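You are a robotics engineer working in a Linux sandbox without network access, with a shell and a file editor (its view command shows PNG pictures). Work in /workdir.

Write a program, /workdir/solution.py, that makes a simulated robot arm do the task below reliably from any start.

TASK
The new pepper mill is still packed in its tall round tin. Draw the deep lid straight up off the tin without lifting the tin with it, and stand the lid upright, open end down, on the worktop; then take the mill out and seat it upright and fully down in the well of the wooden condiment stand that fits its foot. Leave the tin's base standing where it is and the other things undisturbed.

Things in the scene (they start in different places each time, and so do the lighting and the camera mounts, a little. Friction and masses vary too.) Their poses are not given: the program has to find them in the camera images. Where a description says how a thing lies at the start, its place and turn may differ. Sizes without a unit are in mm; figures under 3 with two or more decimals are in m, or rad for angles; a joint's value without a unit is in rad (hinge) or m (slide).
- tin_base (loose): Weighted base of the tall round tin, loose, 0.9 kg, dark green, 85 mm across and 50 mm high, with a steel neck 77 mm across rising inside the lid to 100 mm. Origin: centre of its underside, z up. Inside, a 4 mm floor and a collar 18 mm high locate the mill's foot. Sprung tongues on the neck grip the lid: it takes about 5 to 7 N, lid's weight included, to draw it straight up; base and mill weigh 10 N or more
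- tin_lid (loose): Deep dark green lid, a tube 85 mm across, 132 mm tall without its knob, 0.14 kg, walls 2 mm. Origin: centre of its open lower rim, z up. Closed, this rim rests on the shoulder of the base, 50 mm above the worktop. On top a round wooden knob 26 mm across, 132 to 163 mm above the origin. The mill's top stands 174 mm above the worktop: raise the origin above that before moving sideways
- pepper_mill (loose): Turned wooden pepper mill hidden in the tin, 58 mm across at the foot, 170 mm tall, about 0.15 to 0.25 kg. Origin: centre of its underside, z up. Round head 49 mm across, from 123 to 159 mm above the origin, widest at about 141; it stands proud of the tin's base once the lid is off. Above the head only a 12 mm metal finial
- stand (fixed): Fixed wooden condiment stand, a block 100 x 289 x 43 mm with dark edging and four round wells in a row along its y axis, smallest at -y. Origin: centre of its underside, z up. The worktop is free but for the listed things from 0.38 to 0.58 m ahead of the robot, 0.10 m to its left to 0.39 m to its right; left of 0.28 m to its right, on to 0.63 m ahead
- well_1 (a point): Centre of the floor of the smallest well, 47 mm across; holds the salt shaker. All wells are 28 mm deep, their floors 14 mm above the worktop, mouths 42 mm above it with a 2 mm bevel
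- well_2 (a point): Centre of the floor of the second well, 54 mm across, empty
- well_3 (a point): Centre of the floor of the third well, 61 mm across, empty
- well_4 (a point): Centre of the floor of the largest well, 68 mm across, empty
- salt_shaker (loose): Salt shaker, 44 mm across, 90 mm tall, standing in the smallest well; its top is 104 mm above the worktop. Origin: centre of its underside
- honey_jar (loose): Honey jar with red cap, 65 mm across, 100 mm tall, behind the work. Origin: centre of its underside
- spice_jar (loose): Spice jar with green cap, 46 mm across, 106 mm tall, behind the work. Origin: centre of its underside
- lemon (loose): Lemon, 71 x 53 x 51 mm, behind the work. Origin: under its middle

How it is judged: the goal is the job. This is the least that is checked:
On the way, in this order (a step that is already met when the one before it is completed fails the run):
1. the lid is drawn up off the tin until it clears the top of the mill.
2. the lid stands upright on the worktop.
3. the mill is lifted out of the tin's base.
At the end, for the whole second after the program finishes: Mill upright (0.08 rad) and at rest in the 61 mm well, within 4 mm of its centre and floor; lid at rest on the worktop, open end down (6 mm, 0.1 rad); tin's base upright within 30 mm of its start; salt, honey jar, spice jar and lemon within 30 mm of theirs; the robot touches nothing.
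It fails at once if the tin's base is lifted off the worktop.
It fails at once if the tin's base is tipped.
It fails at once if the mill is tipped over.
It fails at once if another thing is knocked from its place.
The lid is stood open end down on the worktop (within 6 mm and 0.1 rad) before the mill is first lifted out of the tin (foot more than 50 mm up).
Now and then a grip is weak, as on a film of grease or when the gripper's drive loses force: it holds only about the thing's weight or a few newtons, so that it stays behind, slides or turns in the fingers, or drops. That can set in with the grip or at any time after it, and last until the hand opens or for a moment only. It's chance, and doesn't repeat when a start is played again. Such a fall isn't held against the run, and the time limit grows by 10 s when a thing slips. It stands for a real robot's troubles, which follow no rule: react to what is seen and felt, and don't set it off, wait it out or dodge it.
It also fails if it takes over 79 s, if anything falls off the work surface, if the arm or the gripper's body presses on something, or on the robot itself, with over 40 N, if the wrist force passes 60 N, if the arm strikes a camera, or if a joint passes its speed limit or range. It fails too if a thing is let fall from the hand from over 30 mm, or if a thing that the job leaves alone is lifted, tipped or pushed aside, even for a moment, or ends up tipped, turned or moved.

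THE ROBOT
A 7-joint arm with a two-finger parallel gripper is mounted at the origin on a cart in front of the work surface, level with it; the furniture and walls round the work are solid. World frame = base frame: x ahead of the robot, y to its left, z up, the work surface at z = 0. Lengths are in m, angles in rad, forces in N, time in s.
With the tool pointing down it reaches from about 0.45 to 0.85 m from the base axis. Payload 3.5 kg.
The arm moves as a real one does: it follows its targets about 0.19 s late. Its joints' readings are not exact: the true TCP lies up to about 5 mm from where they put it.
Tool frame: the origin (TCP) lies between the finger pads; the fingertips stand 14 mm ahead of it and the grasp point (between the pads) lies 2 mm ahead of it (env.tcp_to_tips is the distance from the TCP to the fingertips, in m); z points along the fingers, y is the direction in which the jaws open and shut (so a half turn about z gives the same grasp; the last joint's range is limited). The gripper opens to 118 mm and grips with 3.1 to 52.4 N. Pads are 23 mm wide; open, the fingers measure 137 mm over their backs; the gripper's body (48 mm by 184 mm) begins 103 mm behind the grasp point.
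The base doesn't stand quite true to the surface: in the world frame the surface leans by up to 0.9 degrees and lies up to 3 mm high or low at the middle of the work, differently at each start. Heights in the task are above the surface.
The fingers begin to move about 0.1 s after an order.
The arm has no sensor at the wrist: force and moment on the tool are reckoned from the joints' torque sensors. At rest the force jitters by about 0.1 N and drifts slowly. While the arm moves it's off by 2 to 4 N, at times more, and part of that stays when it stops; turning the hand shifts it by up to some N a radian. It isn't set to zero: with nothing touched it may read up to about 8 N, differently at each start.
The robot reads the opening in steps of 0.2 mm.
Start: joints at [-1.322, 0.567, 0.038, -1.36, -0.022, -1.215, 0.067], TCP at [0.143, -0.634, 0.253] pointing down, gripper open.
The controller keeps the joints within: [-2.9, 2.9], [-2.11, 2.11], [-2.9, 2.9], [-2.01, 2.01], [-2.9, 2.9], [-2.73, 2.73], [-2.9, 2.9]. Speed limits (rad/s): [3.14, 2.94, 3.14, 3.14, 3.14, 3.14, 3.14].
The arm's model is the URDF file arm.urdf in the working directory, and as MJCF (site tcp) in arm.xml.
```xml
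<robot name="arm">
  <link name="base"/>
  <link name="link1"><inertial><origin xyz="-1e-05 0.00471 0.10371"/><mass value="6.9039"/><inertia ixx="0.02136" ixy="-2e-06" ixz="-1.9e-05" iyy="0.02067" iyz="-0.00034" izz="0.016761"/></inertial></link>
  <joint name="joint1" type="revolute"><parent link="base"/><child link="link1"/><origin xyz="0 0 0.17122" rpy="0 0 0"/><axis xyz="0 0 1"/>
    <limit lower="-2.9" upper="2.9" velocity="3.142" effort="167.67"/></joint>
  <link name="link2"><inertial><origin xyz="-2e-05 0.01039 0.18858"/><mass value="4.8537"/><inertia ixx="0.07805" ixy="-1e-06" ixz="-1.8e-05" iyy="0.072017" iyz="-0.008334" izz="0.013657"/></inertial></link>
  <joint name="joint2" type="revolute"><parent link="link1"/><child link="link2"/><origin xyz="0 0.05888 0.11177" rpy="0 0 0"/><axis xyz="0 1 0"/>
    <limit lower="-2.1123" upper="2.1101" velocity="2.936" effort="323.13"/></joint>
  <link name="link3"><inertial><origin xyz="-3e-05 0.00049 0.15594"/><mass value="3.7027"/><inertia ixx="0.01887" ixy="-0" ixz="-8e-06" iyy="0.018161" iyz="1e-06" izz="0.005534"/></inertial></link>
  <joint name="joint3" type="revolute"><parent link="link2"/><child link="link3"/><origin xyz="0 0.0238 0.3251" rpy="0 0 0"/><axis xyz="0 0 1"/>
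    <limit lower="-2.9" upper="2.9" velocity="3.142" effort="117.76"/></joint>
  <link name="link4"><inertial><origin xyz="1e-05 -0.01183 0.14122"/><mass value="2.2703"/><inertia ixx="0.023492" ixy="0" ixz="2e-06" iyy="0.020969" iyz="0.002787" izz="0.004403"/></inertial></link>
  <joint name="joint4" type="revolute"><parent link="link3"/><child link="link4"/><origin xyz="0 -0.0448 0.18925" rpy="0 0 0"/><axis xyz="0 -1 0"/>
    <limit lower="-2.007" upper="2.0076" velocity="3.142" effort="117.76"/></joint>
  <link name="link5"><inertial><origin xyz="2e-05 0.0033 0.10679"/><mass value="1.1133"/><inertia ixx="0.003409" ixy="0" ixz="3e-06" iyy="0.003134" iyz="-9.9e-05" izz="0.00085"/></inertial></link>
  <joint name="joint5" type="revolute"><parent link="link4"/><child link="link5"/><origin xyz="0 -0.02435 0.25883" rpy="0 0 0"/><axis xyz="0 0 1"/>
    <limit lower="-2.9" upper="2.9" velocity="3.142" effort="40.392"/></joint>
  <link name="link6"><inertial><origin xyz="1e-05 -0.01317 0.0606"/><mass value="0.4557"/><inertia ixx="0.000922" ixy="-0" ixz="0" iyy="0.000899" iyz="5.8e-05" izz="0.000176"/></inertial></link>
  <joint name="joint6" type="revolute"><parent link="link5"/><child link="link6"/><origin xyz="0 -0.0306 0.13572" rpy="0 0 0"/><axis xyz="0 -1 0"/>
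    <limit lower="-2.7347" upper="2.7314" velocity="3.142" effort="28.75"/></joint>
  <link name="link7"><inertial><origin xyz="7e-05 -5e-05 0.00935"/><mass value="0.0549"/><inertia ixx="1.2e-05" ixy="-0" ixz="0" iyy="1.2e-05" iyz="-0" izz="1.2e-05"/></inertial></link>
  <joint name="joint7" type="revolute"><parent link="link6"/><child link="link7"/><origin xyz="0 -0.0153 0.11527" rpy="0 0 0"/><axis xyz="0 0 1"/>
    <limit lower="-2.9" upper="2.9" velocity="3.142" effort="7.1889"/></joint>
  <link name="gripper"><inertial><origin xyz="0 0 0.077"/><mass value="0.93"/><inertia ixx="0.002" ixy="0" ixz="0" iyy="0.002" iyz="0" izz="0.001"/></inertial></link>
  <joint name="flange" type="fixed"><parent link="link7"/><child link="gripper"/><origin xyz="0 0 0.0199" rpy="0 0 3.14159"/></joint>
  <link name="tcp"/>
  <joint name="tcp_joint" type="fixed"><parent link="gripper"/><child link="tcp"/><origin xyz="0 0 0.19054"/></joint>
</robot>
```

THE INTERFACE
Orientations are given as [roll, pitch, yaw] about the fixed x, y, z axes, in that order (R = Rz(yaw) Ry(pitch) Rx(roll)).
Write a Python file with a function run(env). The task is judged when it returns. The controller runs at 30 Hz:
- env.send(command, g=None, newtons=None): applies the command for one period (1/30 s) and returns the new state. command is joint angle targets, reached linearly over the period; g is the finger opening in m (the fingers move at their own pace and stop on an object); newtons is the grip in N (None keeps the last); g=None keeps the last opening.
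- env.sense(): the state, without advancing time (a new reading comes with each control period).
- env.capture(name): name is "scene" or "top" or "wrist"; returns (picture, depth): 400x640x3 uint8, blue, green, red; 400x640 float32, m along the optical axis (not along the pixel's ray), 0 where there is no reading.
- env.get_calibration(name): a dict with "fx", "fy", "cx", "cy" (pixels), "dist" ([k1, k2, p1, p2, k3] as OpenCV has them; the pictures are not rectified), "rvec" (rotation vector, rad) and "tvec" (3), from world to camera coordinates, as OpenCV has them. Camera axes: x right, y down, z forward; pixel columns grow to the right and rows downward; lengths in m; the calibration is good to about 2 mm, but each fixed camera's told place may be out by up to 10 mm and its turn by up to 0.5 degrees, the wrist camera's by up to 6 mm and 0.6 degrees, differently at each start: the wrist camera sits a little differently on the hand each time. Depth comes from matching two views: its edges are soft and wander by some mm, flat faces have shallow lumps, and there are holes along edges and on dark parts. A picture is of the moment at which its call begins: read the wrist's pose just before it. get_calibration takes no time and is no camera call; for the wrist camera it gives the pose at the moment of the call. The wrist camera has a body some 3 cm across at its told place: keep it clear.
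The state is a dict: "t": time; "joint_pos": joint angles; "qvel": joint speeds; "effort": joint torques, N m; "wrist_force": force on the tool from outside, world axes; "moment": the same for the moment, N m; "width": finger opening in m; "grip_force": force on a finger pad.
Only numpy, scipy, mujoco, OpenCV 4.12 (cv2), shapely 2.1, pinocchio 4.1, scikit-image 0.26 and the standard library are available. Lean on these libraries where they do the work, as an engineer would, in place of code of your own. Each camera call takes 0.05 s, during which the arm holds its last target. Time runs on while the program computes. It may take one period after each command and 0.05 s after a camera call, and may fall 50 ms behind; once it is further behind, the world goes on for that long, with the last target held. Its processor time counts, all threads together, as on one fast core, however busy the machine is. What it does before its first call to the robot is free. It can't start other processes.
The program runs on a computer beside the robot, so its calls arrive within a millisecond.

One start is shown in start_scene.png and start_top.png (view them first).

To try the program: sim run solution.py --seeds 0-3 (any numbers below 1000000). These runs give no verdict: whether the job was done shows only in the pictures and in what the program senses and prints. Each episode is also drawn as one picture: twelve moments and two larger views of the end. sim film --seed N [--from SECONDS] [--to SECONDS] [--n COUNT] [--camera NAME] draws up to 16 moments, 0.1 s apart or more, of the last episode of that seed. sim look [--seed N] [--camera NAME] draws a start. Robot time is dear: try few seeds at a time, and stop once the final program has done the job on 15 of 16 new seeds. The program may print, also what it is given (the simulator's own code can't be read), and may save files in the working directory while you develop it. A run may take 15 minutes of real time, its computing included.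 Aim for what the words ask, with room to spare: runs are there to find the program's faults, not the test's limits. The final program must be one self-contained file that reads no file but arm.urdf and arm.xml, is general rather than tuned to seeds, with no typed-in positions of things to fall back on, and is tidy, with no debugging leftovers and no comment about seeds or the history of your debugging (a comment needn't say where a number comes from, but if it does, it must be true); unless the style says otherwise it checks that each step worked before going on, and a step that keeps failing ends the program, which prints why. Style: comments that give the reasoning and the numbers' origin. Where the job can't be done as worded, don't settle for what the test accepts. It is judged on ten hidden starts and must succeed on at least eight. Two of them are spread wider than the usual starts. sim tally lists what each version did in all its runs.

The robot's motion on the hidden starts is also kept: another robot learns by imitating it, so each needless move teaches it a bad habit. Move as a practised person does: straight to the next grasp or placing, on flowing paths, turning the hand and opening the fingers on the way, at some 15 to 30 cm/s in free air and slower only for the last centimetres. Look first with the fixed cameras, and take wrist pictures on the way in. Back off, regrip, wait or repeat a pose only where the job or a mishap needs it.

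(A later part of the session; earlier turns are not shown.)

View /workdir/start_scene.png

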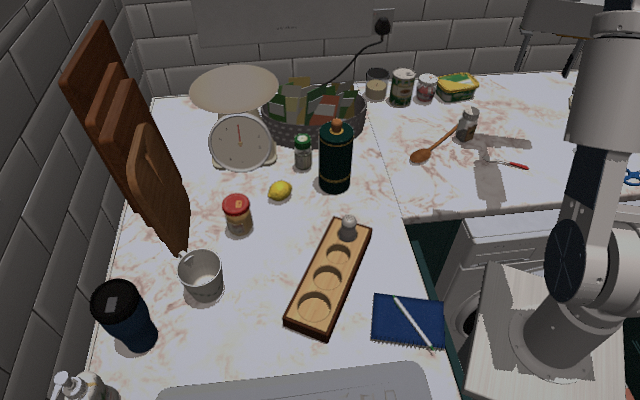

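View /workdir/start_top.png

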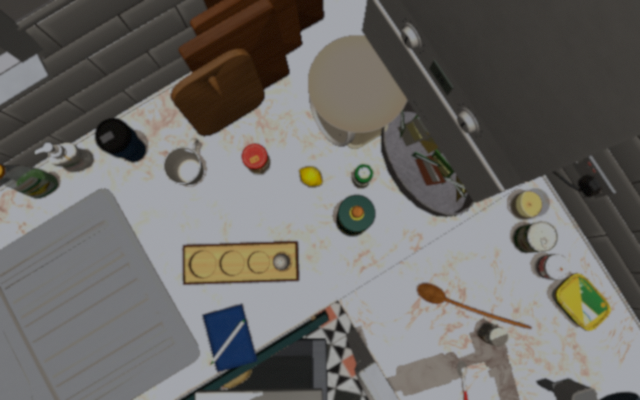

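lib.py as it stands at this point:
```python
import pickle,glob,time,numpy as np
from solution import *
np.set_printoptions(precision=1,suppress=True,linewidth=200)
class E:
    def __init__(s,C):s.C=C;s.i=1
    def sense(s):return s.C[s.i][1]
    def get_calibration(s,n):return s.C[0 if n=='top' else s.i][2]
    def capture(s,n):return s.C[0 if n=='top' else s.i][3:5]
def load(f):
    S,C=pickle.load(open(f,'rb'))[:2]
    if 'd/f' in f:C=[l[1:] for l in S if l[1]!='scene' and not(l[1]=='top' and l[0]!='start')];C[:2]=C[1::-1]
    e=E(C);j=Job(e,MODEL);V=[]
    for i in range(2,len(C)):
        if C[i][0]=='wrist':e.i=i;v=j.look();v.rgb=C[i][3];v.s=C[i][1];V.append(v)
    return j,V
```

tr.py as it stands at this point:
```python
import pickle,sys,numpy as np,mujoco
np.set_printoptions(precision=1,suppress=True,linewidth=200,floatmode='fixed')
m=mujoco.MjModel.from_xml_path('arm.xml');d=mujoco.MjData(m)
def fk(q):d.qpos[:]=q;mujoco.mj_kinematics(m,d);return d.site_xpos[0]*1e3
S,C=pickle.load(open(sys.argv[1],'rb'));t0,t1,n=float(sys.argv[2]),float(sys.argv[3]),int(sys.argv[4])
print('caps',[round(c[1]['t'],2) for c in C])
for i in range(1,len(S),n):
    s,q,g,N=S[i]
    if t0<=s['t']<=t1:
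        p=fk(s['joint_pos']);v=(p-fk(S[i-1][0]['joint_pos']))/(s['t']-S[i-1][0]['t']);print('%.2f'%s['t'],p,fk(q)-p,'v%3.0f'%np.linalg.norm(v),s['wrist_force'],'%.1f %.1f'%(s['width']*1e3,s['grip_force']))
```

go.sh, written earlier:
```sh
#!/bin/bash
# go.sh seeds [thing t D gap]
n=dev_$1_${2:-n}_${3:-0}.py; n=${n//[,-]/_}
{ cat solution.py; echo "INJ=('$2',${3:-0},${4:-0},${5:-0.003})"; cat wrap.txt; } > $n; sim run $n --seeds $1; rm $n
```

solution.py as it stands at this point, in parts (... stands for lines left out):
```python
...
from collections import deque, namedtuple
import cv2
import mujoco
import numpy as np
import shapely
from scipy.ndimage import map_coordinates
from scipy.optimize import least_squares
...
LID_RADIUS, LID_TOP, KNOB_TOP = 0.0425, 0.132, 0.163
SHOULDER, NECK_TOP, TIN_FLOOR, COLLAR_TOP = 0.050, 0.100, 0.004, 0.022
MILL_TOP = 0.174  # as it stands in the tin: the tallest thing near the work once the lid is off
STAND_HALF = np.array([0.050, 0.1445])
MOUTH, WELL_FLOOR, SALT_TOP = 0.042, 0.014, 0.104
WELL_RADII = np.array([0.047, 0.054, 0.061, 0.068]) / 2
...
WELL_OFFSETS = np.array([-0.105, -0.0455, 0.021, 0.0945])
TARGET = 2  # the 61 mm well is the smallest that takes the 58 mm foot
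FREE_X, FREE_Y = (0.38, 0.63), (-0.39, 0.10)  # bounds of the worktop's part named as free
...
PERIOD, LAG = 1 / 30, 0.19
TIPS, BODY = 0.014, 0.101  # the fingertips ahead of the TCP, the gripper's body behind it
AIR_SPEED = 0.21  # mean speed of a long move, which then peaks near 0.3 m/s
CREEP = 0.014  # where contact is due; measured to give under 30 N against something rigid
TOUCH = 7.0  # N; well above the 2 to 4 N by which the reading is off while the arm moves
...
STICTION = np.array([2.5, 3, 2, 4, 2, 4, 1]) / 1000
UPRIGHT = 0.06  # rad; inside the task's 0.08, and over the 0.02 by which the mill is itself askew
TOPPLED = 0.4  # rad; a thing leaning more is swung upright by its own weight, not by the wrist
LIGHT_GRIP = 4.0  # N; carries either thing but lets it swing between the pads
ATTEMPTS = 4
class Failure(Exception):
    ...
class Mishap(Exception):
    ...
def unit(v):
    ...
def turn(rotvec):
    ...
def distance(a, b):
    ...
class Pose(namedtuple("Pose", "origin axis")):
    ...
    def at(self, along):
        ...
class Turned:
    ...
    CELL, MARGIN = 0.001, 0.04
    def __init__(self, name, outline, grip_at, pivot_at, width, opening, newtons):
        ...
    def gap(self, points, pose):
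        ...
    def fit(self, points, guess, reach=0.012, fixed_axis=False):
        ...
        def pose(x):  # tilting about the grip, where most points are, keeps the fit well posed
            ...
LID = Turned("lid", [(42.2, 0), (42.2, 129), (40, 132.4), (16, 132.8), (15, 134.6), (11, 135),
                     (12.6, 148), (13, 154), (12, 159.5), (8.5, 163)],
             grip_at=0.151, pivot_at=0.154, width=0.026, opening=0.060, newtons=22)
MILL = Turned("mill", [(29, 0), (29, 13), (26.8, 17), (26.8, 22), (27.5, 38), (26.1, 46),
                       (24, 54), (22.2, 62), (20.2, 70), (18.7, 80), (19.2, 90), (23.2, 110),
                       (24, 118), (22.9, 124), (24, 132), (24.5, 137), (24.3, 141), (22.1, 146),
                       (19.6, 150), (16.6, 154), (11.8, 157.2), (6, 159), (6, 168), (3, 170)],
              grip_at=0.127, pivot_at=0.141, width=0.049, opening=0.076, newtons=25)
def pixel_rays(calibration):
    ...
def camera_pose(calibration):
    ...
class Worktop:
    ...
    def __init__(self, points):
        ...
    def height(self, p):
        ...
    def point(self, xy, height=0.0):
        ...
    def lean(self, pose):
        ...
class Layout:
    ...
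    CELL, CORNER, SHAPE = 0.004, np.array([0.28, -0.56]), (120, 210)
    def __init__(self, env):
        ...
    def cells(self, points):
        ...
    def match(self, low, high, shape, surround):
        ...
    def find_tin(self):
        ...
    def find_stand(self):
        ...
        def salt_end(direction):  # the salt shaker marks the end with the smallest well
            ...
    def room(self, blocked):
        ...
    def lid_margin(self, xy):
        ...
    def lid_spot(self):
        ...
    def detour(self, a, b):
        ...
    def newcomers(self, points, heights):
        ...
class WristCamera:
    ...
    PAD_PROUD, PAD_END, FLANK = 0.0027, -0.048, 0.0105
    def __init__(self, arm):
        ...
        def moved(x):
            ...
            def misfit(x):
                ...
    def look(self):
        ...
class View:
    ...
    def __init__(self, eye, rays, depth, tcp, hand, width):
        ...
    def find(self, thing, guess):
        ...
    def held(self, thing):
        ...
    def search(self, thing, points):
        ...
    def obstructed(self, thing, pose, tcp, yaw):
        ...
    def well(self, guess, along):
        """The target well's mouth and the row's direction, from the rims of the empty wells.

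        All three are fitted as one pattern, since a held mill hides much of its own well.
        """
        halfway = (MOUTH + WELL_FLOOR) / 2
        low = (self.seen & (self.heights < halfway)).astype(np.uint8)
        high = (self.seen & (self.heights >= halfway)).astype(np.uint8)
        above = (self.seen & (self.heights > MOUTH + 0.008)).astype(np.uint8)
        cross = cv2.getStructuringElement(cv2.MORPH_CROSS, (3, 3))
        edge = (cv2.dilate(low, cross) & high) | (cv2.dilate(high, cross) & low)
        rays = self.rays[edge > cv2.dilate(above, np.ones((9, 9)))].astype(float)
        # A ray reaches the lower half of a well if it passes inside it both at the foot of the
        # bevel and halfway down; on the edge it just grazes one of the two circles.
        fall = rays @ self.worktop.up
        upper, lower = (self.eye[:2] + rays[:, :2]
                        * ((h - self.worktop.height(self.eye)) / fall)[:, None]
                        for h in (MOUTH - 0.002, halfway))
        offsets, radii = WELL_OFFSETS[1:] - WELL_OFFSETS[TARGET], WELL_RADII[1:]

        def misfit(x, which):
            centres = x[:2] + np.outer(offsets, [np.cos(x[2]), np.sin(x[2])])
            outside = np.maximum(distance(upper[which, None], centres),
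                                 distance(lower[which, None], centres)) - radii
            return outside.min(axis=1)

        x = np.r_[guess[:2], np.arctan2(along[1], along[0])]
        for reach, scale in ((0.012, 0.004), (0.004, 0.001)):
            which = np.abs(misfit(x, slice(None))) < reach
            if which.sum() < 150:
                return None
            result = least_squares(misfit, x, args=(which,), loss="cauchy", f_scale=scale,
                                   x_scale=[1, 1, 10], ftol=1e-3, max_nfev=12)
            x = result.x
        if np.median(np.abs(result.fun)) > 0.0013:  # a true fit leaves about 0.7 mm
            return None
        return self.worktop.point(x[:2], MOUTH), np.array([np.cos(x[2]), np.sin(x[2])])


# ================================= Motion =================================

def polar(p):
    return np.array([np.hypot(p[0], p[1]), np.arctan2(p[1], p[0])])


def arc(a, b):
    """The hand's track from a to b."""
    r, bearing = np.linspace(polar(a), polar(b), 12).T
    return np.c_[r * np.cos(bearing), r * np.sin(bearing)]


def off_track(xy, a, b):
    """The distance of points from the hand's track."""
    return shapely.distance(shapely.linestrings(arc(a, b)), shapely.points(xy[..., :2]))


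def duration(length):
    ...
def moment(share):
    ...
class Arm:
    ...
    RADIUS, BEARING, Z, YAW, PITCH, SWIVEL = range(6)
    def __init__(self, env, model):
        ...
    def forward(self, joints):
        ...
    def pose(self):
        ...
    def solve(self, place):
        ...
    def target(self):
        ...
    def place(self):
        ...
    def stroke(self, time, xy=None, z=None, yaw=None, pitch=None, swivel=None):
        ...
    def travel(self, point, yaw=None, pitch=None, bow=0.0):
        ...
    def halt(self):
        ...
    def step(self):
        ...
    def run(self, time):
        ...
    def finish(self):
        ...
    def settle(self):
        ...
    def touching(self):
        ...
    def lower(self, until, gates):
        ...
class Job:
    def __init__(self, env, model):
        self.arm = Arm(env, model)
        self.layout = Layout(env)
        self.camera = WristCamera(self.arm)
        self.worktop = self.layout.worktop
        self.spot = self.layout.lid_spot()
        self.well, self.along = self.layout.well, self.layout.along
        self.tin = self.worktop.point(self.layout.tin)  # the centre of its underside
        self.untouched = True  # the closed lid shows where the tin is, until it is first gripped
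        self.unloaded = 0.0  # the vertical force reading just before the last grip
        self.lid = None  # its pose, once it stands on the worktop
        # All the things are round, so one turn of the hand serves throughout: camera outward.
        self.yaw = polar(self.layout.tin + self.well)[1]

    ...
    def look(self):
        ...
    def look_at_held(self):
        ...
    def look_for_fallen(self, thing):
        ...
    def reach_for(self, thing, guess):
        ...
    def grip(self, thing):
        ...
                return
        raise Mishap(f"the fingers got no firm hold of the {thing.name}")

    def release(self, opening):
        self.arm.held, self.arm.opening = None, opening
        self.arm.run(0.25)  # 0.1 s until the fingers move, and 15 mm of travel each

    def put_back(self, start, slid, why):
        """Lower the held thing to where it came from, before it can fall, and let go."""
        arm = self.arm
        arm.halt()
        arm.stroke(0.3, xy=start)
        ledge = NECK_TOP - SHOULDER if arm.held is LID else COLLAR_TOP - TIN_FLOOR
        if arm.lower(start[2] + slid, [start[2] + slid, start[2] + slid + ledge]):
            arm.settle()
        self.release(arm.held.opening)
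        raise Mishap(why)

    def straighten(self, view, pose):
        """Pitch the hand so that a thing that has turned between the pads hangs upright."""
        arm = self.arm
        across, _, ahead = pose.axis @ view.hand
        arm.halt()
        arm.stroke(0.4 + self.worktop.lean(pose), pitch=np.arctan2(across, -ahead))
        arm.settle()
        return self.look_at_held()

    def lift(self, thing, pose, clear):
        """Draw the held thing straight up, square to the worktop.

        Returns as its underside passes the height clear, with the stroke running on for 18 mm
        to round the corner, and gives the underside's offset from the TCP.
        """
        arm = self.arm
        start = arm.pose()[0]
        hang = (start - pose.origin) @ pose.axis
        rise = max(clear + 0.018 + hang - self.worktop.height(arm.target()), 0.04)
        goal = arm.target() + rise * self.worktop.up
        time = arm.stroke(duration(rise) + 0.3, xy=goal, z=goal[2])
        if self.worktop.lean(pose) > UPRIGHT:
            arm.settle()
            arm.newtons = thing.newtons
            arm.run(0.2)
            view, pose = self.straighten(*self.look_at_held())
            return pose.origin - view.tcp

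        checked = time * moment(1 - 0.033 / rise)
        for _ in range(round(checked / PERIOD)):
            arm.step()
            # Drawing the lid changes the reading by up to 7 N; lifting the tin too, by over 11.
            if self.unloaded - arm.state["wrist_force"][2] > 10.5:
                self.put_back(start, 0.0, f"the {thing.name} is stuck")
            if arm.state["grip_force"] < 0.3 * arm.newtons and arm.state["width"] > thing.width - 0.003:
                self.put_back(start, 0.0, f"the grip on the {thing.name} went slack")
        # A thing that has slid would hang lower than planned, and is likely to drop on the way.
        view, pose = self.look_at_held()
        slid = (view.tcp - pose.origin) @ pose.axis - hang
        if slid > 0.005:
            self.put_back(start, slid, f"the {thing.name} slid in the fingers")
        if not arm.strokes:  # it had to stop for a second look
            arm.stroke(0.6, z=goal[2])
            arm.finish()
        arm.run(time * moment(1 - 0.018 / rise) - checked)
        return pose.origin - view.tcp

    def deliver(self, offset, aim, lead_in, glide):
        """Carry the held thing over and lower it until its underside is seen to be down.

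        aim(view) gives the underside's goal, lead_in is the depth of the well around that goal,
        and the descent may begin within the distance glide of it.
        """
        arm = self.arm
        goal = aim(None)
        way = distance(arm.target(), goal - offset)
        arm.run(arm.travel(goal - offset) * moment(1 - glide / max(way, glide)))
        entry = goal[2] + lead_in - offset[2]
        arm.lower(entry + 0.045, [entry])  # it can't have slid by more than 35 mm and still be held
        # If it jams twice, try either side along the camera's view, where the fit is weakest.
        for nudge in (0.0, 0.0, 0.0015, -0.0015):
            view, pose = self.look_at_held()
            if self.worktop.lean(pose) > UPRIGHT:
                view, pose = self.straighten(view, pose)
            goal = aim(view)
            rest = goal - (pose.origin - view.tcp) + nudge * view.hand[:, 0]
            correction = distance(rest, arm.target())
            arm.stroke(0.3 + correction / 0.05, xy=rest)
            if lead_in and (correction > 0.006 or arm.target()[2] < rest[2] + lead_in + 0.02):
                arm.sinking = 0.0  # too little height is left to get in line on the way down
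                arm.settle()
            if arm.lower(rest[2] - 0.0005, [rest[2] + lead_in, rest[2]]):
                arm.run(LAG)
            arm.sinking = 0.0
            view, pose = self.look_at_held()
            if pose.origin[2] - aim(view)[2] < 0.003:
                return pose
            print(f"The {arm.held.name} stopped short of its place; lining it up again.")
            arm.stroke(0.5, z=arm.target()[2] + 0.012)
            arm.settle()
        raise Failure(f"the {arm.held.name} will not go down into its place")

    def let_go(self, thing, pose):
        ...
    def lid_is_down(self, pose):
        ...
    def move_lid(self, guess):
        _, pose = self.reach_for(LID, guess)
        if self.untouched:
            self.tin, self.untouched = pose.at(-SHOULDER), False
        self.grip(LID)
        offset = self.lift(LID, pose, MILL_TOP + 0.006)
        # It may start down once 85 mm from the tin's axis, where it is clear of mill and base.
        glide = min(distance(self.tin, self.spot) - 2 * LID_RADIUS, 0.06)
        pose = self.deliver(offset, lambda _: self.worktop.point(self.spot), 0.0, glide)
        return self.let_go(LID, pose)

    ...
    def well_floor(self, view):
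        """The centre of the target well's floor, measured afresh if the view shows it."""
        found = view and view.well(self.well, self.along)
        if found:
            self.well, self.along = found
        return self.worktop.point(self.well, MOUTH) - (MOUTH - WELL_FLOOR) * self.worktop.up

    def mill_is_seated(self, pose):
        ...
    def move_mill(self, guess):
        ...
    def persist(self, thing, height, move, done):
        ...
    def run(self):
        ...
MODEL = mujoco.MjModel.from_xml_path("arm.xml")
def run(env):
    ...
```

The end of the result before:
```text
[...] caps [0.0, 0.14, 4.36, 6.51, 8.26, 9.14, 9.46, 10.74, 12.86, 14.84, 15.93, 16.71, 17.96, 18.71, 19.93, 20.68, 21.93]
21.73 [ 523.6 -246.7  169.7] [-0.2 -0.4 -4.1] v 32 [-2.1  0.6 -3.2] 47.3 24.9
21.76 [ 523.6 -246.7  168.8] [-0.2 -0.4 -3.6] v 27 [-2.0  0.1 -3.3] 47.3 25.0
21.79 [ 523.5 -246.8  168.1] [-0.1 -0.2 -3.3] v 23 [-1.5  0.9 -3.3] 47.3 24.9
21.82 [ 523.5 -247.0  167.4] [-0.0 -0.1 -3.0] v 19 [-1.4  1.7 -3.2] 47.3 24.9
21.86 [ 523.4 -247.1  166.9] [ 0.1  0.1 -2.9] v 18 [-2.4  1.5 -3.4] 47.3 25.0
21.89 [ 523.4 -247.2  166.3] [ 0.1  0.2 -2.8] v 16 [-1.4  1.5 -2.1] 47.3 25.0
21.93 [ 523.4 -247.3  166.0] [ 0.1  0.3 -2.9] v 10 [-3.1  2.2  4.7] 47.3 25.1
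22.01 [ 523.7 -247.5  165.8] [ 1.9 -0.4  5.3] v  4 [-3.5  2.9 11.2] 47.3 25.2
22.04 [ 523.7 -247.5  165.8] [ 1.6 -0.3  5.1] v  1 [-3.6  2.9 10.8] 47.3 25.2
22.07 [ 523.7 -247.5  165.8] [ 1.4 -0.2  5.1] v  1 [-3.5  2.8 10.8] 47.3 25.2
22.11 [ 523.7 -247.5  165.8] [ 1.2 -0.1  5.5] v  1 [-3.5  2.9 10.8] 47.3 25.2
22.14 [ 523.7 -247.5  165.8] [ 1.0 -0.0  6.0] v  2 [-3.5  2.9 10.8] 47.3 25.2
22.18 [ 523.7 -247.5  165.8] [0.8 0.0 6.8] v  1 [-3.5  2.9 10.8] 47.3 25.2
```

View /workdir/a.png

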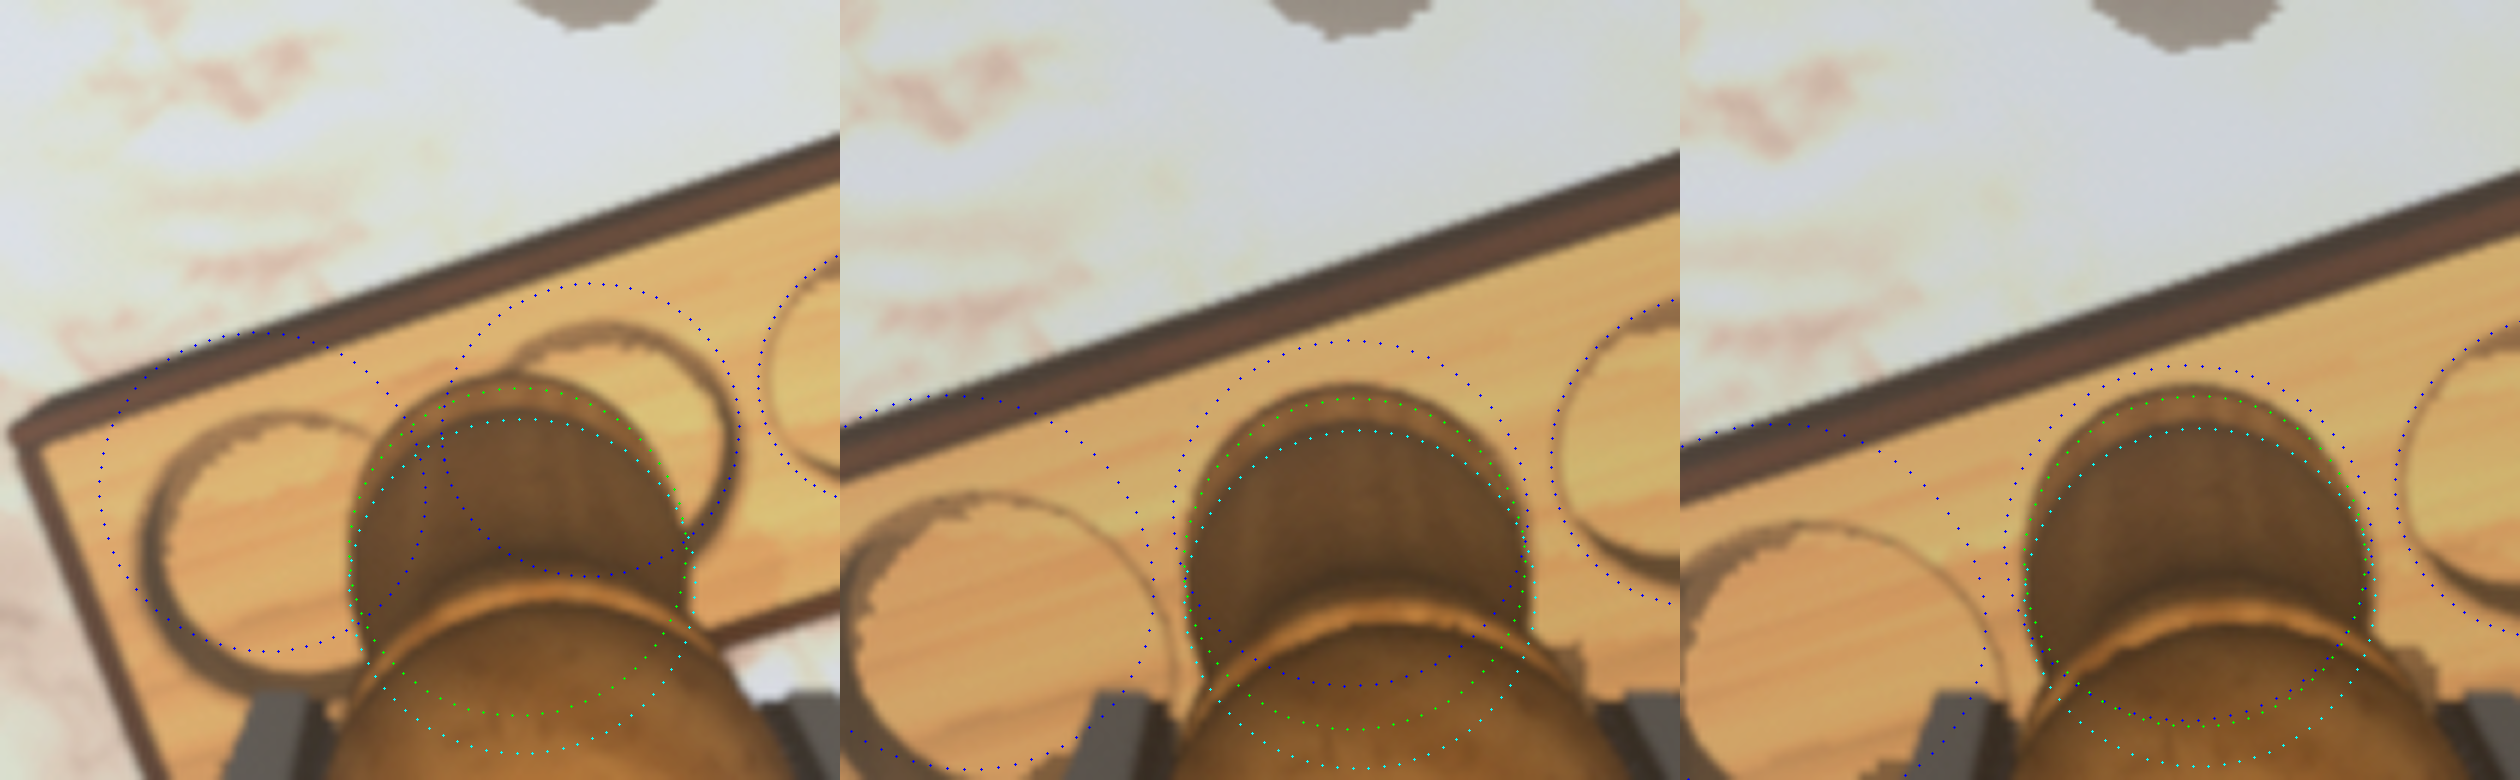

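```bash
cd /workdir; cat > t11.py <<'E'
from lib import *
import sys
j,V=load(sys.argv[1]);L=j.layout
I=cv2.applyColorMap(np.clip((L.heights+.02)/.15*255,0,255).astype('u1'),cv2.COLORMAP_TURBO);I=cv2.resize(I,None,fx=6,fy=6,interpolation=0)
px=lambda p:tuple(np.int32((p[:2]-L.CORNER)[::-1]/L.CELL*6).tolist())
for o,r in zip(WELL_OFFSETS,WELL_RADII):cv2.circle(I,px(L.well+L.along*(o-.021)),int(r*1500),(255,255,255),1)
cv2.imwrite('a.png',I[::-1,::-1]);print(L.well*1e3,np.degrees(polar(L.along)[1]),np.degrees(L.worktop.up))
j.well_floor(V[5]);print(j.well*1e3,np.degrees(polar(j.along)[1]))
E
python t11.py d/r214945302.pkl
```

View /workdir/a.png

```text
[ 527.8 -245.1] 96.00000000000001 [ 0.7  0.4 57.3]
[ 520.  -248.9   41.5] 89.92526327553188
```

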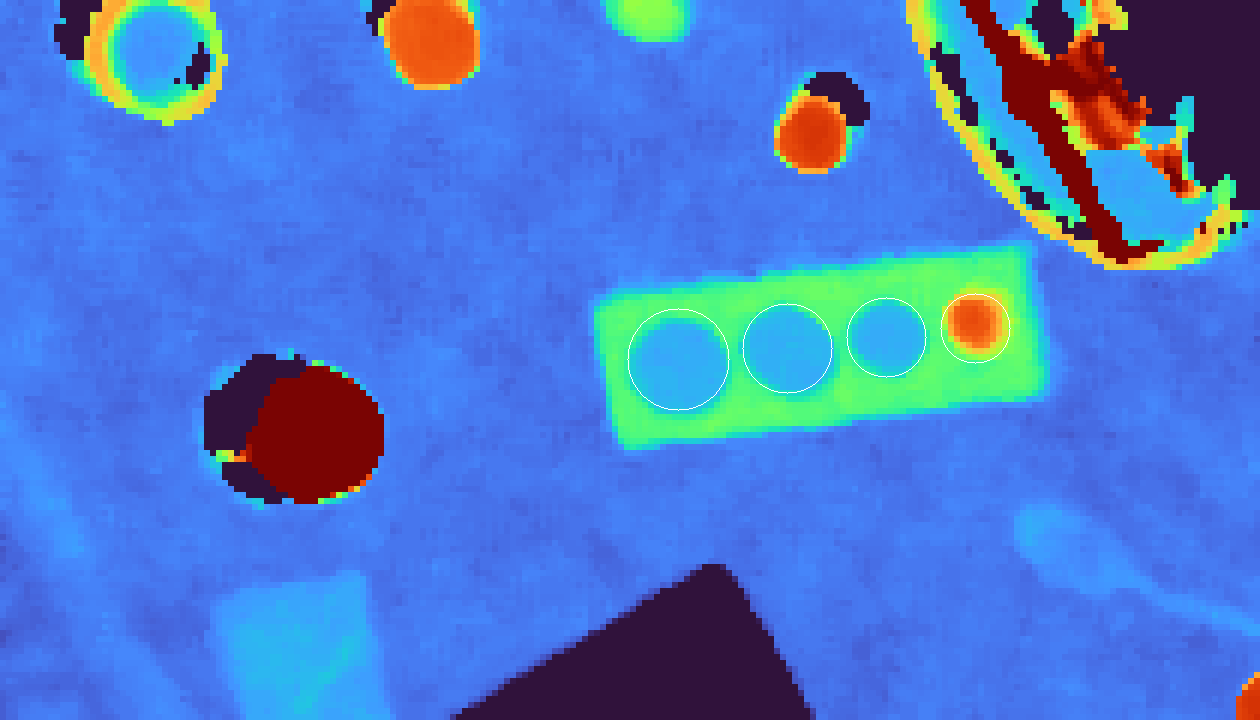

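```bash
cd /workdir; python - <<'E'
s=open('solution.py').read()
def rep(a,b):
    global s
    assert s.count(a)==1,(s.count(a),a)
    s=s.replace(a,b)
i=s.index("        offsets, radii = WELL_OFFSETS[1:]");j=s.index("# ================================= Motion")
s=s[:i]+'''        offsets, radii = WELL_OFFSETS[1:] - WELL_OFFSETS[TARGET], WELL_RADII[1:]

        def outside(x, points):
            """How far points lie outside each well, for the pattern at (x, y, direction)."""
            centres = x[:2] + np.outer(offsets, [np.cos(x[2]), np.sin(x[2])])
            return distance(points[..., None, :], centres) - radii

        def misfit(x, which=slice(None)):
            return np.maximum(outside(x, upper[which]), outside(x, lower[which])).min(axis=-1)

        # The stand's outer edge is only 16 mm from the rims and would capture a fit started from
        # the top camera's place, so first try all shifts up to 21 mm for the most edge on the rims.
        direction = polar(along)[1]
        x = np.r_[guess[:2], direction]
        near = upper[np.abs(misfit(x)) < 0.03]
        shifts = (np.indices((15, 15)).reshape(2, -1).T - 7) * 0.003
        gaps = outside(x, near[::1 + len(near) // 300] - shifts[:, None]).min(axis=-1)
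        x[:2] += shifts[np.sum(np.abs(gaps) < 0.003, axis=1).argmax()]
        for reach, scale in ((0.006, 0.002), (0.004, 0.001)):
            which = np.abs(misfit(x)) < reach
            if which.sum() < 150:
                return None
            x = least_squares(misfit, x, args=(which,), loss="cauchy", f_scale=scale,
                              x_scale=[1, 1, 10], ftol=1e-3, max_nfev=12).x
        # A true fit keeps the top camera's direction, and has floor, not top, inside both of
        # the target's neighbours.
        low = self.image[::3, ::3][(self.seen & (self.heights < MOUTH + 0.008))[::3, ::3]]
        low = low[distance(low, x) < 0.12]
        for inside in (outside(x, low) < -0.004).T[[0, 2]]:
            floor = np.abs(self.worktop.height(low[inside]) - WELL_FLOOR) < 0.008
            if floor.sum() < max(10, 0.8 * len(floor)):
                return None
        if abs(x[2] - direction) > 0.08:
            return None
        return self.worktop.point(x[:2], MOUTH)


'''+s[j:]
rep("The target well's mouth and the row's direction, from","The centre of the target well's mouth, from")
rep("self.well, self.along = self.layout.well, self.layout.along","self.well = self.layout.well")
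rep('''        found = view and view.well(self.well, self.along)
        if found:
            self.well, self.along = found
''','''        found = view.well(self.well, self.layout.along) if view else None
        if found is not None:
            self.well = found
''')
open('solution.py','w').write(s)
E
cat > t12.py <<'E'
from lib import *
rng=np.random.default_rng(0);tt=[]
for f in sorted(glob.glob('d/r*.pkl')):
    j,V=load(f);L=j.layout;R=[]
    for v in V:
        r=[]
        for k in range(4):
            a=polar(L.along)[1]+(k>0)*rng.uniform(-.035,.035);t=time.time()
            r.append(v.well(L.well+(k>0)*rng.uniform(-.008,.008,2),np.array([np.cos(a),np.sin(a)])));tt.append(time.time()-t)
        R.append(r)
    m=np.median([w for r in R for w in r if w is not None],0)
    print(f[3:12],(m[:2]-L.well)*1e3,' '.join(('%.1f'%(max(distance(w,m) for w in r if w is not None)*1e3) if any(w is not None for w in r) else '-')+'!'*sum(w is None for w in r)+('M' if .04<v.s['width']<.055 else '') for r,v in zip(R,V)))
print(np.mean(tt),max(tt))
E
python t12.py
```

```text
214184345 [ 3.6 -9.5] 0.3 1.5 -!!!! 0.1 1.5M 1.8
214185283 [-10.8  -1.2] 1.6! 2.2!! -!!!! 1.7!! 0.8M 0.0
214334666 [-3.7 10.9] 0.4 1.9 -!!!! 0.7 0.9M 1.4
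214336222 [ 3.6 -9.5] 0.4 1.4 -!!!! 0.2 1.3M 1.9
214336348 [-10.7  -0.8] 1.4 -!!!! -!!!! 1.8! 0.9M 0.0
214337056 [ 4.4 -4. ] 2.4!!! -!!!! 0.4 1.8!! 0.7M 0.0
214368629 [-3.4  3.4] 1.6 1.2! -!!!! -!!!! 0.0M 1.0
214369435 [-7.6  1.7] 0.4 0.5 -!!!! 0.1 0.7M 1.4
214369611 [0.5 5.9] -!!!! 2.2 -!!!! 1.7!! 0.9M 0.0
214376387 [-3.1  5.3] 1.2 1.1 0.5 0.9 1.3M 0.5
214654751 [0.4 7. ] 1.5!!! 1.3! -!!!! 0.9 1.5M 0.9
214657866 [-3.4  5.6] 1.5 0.8 0.7 0.7 1.1M 0.5
214920378 [-4.1 -4.2] 0.2 0.3 0.8 -!!!! -!!!!M 0.6 0.5M 1.5M 0.7M 0.7
214945302 [-16.   -2.7] 2.0 2.4 1.5 -!!!! -!!!!M 1.6 -!!!!M 0.6M 0.3M 0.0M 0.5M 0.2!!!M 0.4M 0.3!M 0.4!M
214996192 [5.6 0.9] -!!!! 0.4!!! 0.6!!! 0.8!! -!!!! 0.6!! 0.9 -!!!! -!!!!M 1.3!!! 1.6!M 2.5M 2.2M 2.2
215043747 [-4.9 -6.4] 0.0 0.6 0.7 -!!!! -!!!!M 0.5 0.4M 0.2 0.2 0.3 0.4M 0.5M 1.2M 1.1
0.01227569580078125 0.024039506912231445
```

```bash
cd /workdir; python - <<'E'
s=open('solution.py').read()
def rep(a,b):
    global s
    assert s.count(a)==1,(s.count(a),a)
    s=s.replace(a,b)
def between(a,b,new):
    global s
    i=s.index(a);j=s.index(b,i)
    s=s[:i]+new+s[j:]
between("    def put_back","    def straighten",'''    def put_back(self, home, why):
        """Lower the held thing's underside to where it came from, before it falls, and let go."""
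        arm, thing = self.arm, self.arm.held
        arm.halt()
        arm.run(LAG)
        view, pose = self.look_at_held()
        rest = home - (pose.origin - view.tcp)
        arm.stroke(0.3, xy=rest)
        ledge = NECK_TOP - SHOULDER if thing is LID else COLLAR_TOP - TIN_FLOOR
        if arm.lower(rest[2], [rest[2], rest[2] + ledge]):
            arm.settle()
        self.release(thing.opening)
        raise Mishap(why)

''')
between("        checked = time","        if not arm.strokes:",'''        checked = time * moment(1 - 0.033 / rise)
        for _ in range(round(checked / PERIOD)):
            arm.step()
            # A free draw was measured to change the reading by under 7 N; the tin adds 10 N.
            if self.unloaded - arm.state["wrist_force"][2] > 10.5:
                self.put_back(pose.origin, f"the {thing.name} is stuck")
            if arm.state["grip_force"] < 0.7 * arm.newtons:  # a sound grip is steady to 5 %
                self.put_back(pose.origin, f"the grip on the {thing.name} went slack")
        # A thing that has slid would hang lower than planned, and is likely to drop on the way.
        view, held = self.look_at_held()
        if (view.tcp - held.origin) @ held.axis > hang + 0.005:
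            self.put_back(pose.origin, f"the {thing.name} slid in the fingers")
''')
rep('''- checked)
        return pose.origin - view.tcp''','''- checked)
        return held.origin - view.tcp''')
rep('''        start = arm.pose()[0]
        hang = (start - pose.origin) @ pose.axis''','''        hang = (arm.pose()[0] - pose.origin) @ pose.axis''')
rep('''        _, pose = self.reach_for(LID, guess)
        if self.untouched:
            self.tin, self.untouched = pose.at(-SHOULDER), False
''','''        view, pose = self.reach_for(LID, guess)
        if self.untouched:
            self.tin, self.untouched = pose.at(-SHOULDER), False
            # The top camera is out by much the same everywhere, so the tin tells by how much.
            shift = self.tin[:2] - self.layout.tin
            self.spot, self.well = self.spot + shift, self.well + shift
            self.well_floor(view)
''')
rep('''            if arm.lower(rest[2] - 0.0005, [rest[2] + lead_in, rest[2]]):
''','''            # Creep from 3 mm above the mouth to 3 mm below its bevel, and again at the end.
            gates = [rest[2] + lead_in, rest[2] + lead_in - 0.002, rest[2]]
            if arm.lower(rest[2] - 0.0005, gates):
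''')
open('solution.py','w').write(s)
E
./go.sh 9 & ./go.sh 13 lid 1.75 0.3 >o1 & ./go.sh 14 mill 2.0 0.3 > o2 & wait; ./go.sh 15 lid 1.1 0.3; cat o1 o2
```

```text
seed 9: ran (19.2 s, 0.1 s of it while the program computed)
  peaks (forces smoothed over 0.04 s; joint_speed as a share of its limit): {'wrist_N': 3.43, 'joint_speed': 0.23}
  printed:
    [9.4] lid h -0.0002 lean 0.001 off well 0.3275
    [16.9] mill h 0.0140 lean 0.014 off well 0.0010
    [17.9] Done: the lid stands on the worktop and the mill is seated in its well.
    [17.9] log d/r215209710.pkl t=17.9
seed 9 drawn, picture: /workdir/pics/film_29_9.png
1 run
seed 15: ran (21.73 s, 0.3 s of it while the program computed)
  peaks (forces smoothed over 0.04 s; joint_speed as a share of its limit): {'wrist_N': 4.22, 'joint_speed': 0.16}
  printed:
    [5.4] Looking again: the grip on the lid went slack.
    [6.7] found [ 0.4652 -0.2196  0.0437] h 0.0499 lean 0.00
    [12.2] lid h -0.0002 lean 0.001 off well 0.3804
    [19.4] mill h 0.0140 lean 0.016 off well 0.0007
    [20.4] Done: the lid stands on the worktop and the mill is seated in its well.
    [20.4] log d/r215355386.pkl t=20.4
seed 15 drawn, picture: /workdir/pics/film_31_15.png
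1 run
seed 13: ran (23.4 s, 0.37 s of it while the program computed)
  peaks (forces smoothed over 0.04 s; joint_speed as a share of its limit): {'wrist_N': 3.35, 'joint_speed': 0.17}
  printed:
    [6.5] Looking again: the lid slipped out of the fingers.
    [7.9] found [ 0.5986 -0.0443  0.048 ] h 0.0498 lean 0.00
    [13.9] lid h -0.0001 lean 0.002 off well 0.2770
    [21.1] mill h 0.0139 lean 0.029 off well 0.0013
    [22.1] Done: the lid stands on the worktop and the mill is seated in its well.
    [22.1] log d/r215260975.pkl t=22.1
seed 13 drawn, picture: /workdir/pics/film_30_13.png
1 run
seed 14: ran (26.93 s, 2.1 s of it while the program computed)
  peaks (forces smoothed over 0.04 s; joint_speed as a share of its limit): {'wrist_N': 3.41, 'joint_speed': 0.51}
  printed:
    [9.3] lid h -0.0001 lean 0.003 off well 0.2388
    [13.8] inject at 13.80
    [14.4] Looking again: the mill slipped out of the fingers.
    [15.8] found [ 0.6783 -0.2844  0.0254] h 0.0283 lean 1.54
    [16.9] Looking again: the mill is not where it was expected.
    [20.7] found [ 0.6428 -0.3036 -0.0221] h -0.0198 lean 0.68
    [22.6] Looking again: the mill is not where it was expected.
    [23.7] found [ 0.6093 -0.1564  0.0258] h 0.0284 lean 1.60
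    [25.6] Stopped: the mill lies where the hand has no room to take it.
    [25.6] log d/r215231345.pkl t=25.6
seed 14 drawn, picture: /workdir/pics/film_28_14.png
1 run
```

```bash
cd /workdir; sim film --seed 14 --from 13.6 --to 25.6 --n 16; python tr.py d/r215355386.pkl 4.0 5.5 1;python tr.py d/r215260975.pkl 5.2 6.6 2
```

View /workdir/pics/film_28_14.png

```text
picture: /workdir/pics/part_1_14.png
caps [0.0, 0.13, 2.88, 4.53, 6.42, 6.73, 7.1, 9.32, 11.03, 11.92, 12.23, 13.38, 15.53, 17.22, 19.1, 19.42]
4.00 [ 466.4 -221.4  195.5] [0.1 0.2 0.6] v 10 [-2.5 -0.4  1.5] 52.2 0.0
4.03 [ 466.4 -221.4  195.3] [ 0.7 -0.1  2.5] v  5 [-2.9 -0.5  1.5] 45.6 0.0
4.07 [ 466.5 -221.4  195.3] [ 2.0 -0.6  4.1] v  2 [-2.8 -0.7  1.6] 38.6 0.0
4.10 [ 466.5 -221.3  195.3] [ 1.7 -0.5  3.9] v  2 [-2.9 -0.4  1.4] 31.2 0.0
4.13 [ 466.5 -221.2  195.3] [ 1.4 -0.6  3.8] v  5 [-1.8  0.4  1.3] 25.7 22.0
4.17 [ 466.5 -221.1  195.3] [ 1.3 -0.6  4.0] v  2 [-2.5 -0.4  0.4] 25.4 21.9
4.20 [ 466.5 -221.1  195.3] [ 1.1 -0.5  4.7] v  1 [-2.6 -0.7  0.4] 25.4 21.9
4.23 [ 466.5 -221.1  195.3] [ 1.0 -0.5  5.8] v  1 [-2.8 -0.4  0.3] 25.4 21.9
4.27 [ 466.5 -221.1  195.3] [ 0.9 -0.5  7.3] v  1 [-3.0 -0.5  0.4] 25.4 21.9
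4.30 [ 466.5 -221.1  195.3] [ 0.8 -0.4  9.1] v  2 [-2.5 -0.9  0.1] 25.4 21.9
4.33 [ 465.9 -220.8  195.5] [ 1.3 -0.7 11.1] v 21 [-2.0  0.3 -0.1] 25.7 11.8
4.37 [ 465.3 -220.6  196.2] [ 1.9 -0.9 10.6] v 30 [-1.6 -0.4 -0.5] 25.9 9.2
4.40 [ 465.1 -220.5  197.6] [ 2.0 -0.9 10.0] v 42 [-1.8 -0.8  0.4] 25.9 8.7
4.43 [ 465.3 -220.6  199.3] [ 1.7 -0.8  9.6] v 50 [-2.7 -0.1  0.1] 25.9 8.6
4.47 [ 465.7 -220.8  201.0] [ 1.3 -0.6  9.1] v 54 [-2.8  1.2  0.2] 25.9 8.5
4.50 [ 466.1 -220.9  202.8] [ 0.9 -0.5  8.3] v 55 [-2.0  0.1 -0.6] 25.7 8.5
4.53 [ 466.3 -221.0  204.5] [ 0.6 -0.4  6.9] v 50 [-2.4  0.1 -1.0] 25.7 8.5
4.62 [ 466.7 -221.2  207.9] [-0.9  0.4 -1.2] v 41 [-2.6 -0.5  0.3] 25.7 8.5
4.65 [ 466.8 -221.2  208.7] [-1.2  1.1 -3.5] v 25 [-1.5 -0.1  0.1] 25.7 8.5
4.68 [ 466.8 -221.2  208.9] [-0.7  1.7 -4.5] v  7 [-1.9 -0.1 -0.7] 25.7 8.5
4.72 [ 466.8 -221.2  208.9] [-0.1  2.4 -4.8] v  1 [-1.7 -0.3 -0.4] 25.7 8.5
4.75 [ 466.9 -221.0  208.9] [-0.0  2.1 -4.9] v  6 [-1.4 -0.4 -1.0] 25.7 8.5
4.78 [ 467.0 -220.7  208.9] [-0.0  1.7 -5.0] v 10 [-1.8 -0.2 -1.1] 25.7 8.5
4.82 [ 467.2 -220.4  208.9] [-0.1  1.3 -5.2] v 11 [-1.6 -0.1 -0.7] 25.7 8.5
4.85 [ 467.3 -220.1  208.9] [-0.2  0.9 -5.4] v  9 [-0.7 -0.7 -0.0] 25.7 8.5
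4.88 [ 467.4 -219.9  208.9] [-0.2  0.5 -5.7] v  7 [-1.1 -0.8  0.8] 25.7 8.5
4.92 [ 467.8 -219.9  208.7] [-0.6  0.3 -5.8] v 12 [-2.1 -0.7  1.4] 25.7 8.5
4.95 [ 468.3 -220.0  208.4] [-1.1  0.3 -5.3] v 18 [-2.8 -1.0  2.2] 25.7 8.5
4.98 [ 468.7 -220.1  208.0] [-1.5  0.3 -4.7] v 19 [-3.6 -0.5  1.8] 25.7 8.5
5.02 [ 469.1 -220.2  207.4] [-1.8  0.3 -4.0] v 19 [-1.5 -0.7  2.8] 25.7 8.5
5.05 [ 469.1 -220.2  206.8] [-1.8  0.2 -3.3] v 19 [-1.2 -1.6  2.7] 25.7 8.5
5.08 [ 468.8 -220.1  206.1] [-1.5  0.0 -2.5] v 22 [-1.5 -2.1  3.5] 25.7 8.5
5.12 [ 468.6 -220.0  205.6] [-1.2 -0.1 -1.9] v 19 [-1.5 -1.6  3.4] 25.7 8.5
5.15 [ 468.4 -219.9  205.1] [-1.0 -0.2 -1.4] v 14 [-1.2 -1.8  3.4] 25.7 8.5
5.18 [ 468.2 -219.9  204.9] [-0.9 -0.3 -1.0] v 10 [-0.2 -2.5  2.7] 25.7 8.5
5.22 [ 468.1 -219.8  204.6] [-0.8 -0.4 -0.8] v  7 [-0.8 -2.4  2.8] 25.7 8.5
5.25 [ 468.0 -219.7  204.5] [-0.7 -0.6 -0.6] v  7 [-0.8 -1.5  1.6] 28.4 0.0
5.28 [ 467.8 -219.7  204.3] [-0.5 -0.6 -0.4] v  7 [-1.1 -1.3  1.5] 33.5 0.0
5.32 [ 467.7 -219.7  204.3] [-0.4 -0.7 -0.3] v  4 [-1.0 -0.9  1.3] 40.1 0.0
5.35 [ 467.7 -219.7  204.2] [-0.4 -0.7 -0.2] v  2 [-1.0 -1.1  1.2] 47.1 0.0
5.38 [ 467.7 -219.6  204.2] [-0.3 -0.8 -0.1] v  2 [-1.3 -1.5  1.2] 53.4 0.0
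5.42 [ 467.6 -219.6  204.2] [-0.3 -0.8 -0.1] v  1 [-1.3 -1.3  1.2] 56.8 0.0
5.45 [ 467.6 -219.6  204.2] [-0.3 -0.8 -0.1] v  0 [-1.2 -1.4  1.3] 58.3 0.0
5.48 [ 467.6 -219.6  204.1] [-0.3 -0.8 -0.1] v  1 [-1.3 -1.4  1.4] 59.1 0.0
caps [0.0, 0.12, 4.11, 6.29, 7.61, 7.92, 8.37, 10.95, 12.67, 13.58, 13.9, 15.02, 17.13, 18.88, 20.77, 21.08]
5.22 [601.8 -44.6 200.0] [0.1 0.2 0.4] v 14 [-0.6  3.4  1.5] 52.2 0.0
5.29 [601.8 -44.4 199.8] [ 1.8 -0.0  4.4] v  3 [-1.1  3.9  3.0] 38.6 0.0
5.36 [601.8 -44.1 199.8] [ 1.4 -0.2  4.2] v  4 [-0.2  4.2  2.7] 25.4 22.1
5.42 [601.8 -44.1 199.8] [ 1.0 -0.3  4.9] v  1 [-0.8  3.8  2.9] 25.4 22.0
5.49 [601.8 -44.1 199.7] [ 0.9 -0.3  7.4] v  1 [-0.8  3.7  2.4] 25.4 22.0
5.56 [601.5 -44.1 199.8] [ 1.1 -0.3 11.4] v 10 [0.5 3.3 1.5] 25.4 22.0
5.62 [600.6 -44.0 201.4] [ 2.0 -0.4 15.2] v 36 [ 1.0  4.0 -1.4] 25.4 22.0
5.69 [600.9 -44.0 205.6] [ 1.7 -0.4 18.0] v 70 [ 1.2  3.9 -2.4] 25.4 22.0
5.76 [601.4 -44.0 211.5] [ 1.3 -0.3 20.5] v 93 [ 1.3  5.0 -2.9] 25.4 22.0
5.83 [601.8 -44.1 218.6] [ 1.1 -0.3 22.9] v111 [ 0.0  3.2 -2.4] 25.4 22.0
5.89 [602.1 -44.0 226.7] [ 0.9 -0.4 25.1] v125 [-2.5  5.0 -2.1] 25.4 22.0
5.96 [602.4 -44.1 235.7] [ 0.8 -0.3 27.1] v139 [-0.5  4.6 -2.0] 25.4 22.0
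6.03 [602.9 -44.1 245.6] [ 0.5 -0.4 28.4] v151 [ 1.0  3.9 -0.9] 25.4 22.0
6.09 [603.2 -44.1 255.9] [ 0.5 -0.4 29.3] v157 [-0.6  5.2 -1.4] 25.4 22.0
6.16 [603.5 -44.1 266.7] [ 0.4 -0.4 29.7] v163 [0.3 4.0 0.2] 25.4 22.0
6.22 [603.7 -44.1 277.6] [ 0.4 -0.4 29.3] v164 [ 0.2  3.0 -0.5] 25.4 22.0
6.29 [604.0 -44.1 288.5] [ 0.3 -0.4 28.1] v163 [ 0.8  3.6 -1.3] 25.7 16.5
6.41 [604.6 -44.1 305.7] [-0.1 -0.4 19.7] v129 [-0.4  4.0  0.6] 25.4 8.5
6.47 [604.6 -44.1 313.3] [ 0.1 -0.5 19.7] v110 [-0.3  3.3 -0.4] 9.1 0.0
6.54 [604.7 -44.1 320.4] [ 0.1 -0.5 14.2] v105 [0.8 3.0 1.5] 2.1 0.0
```

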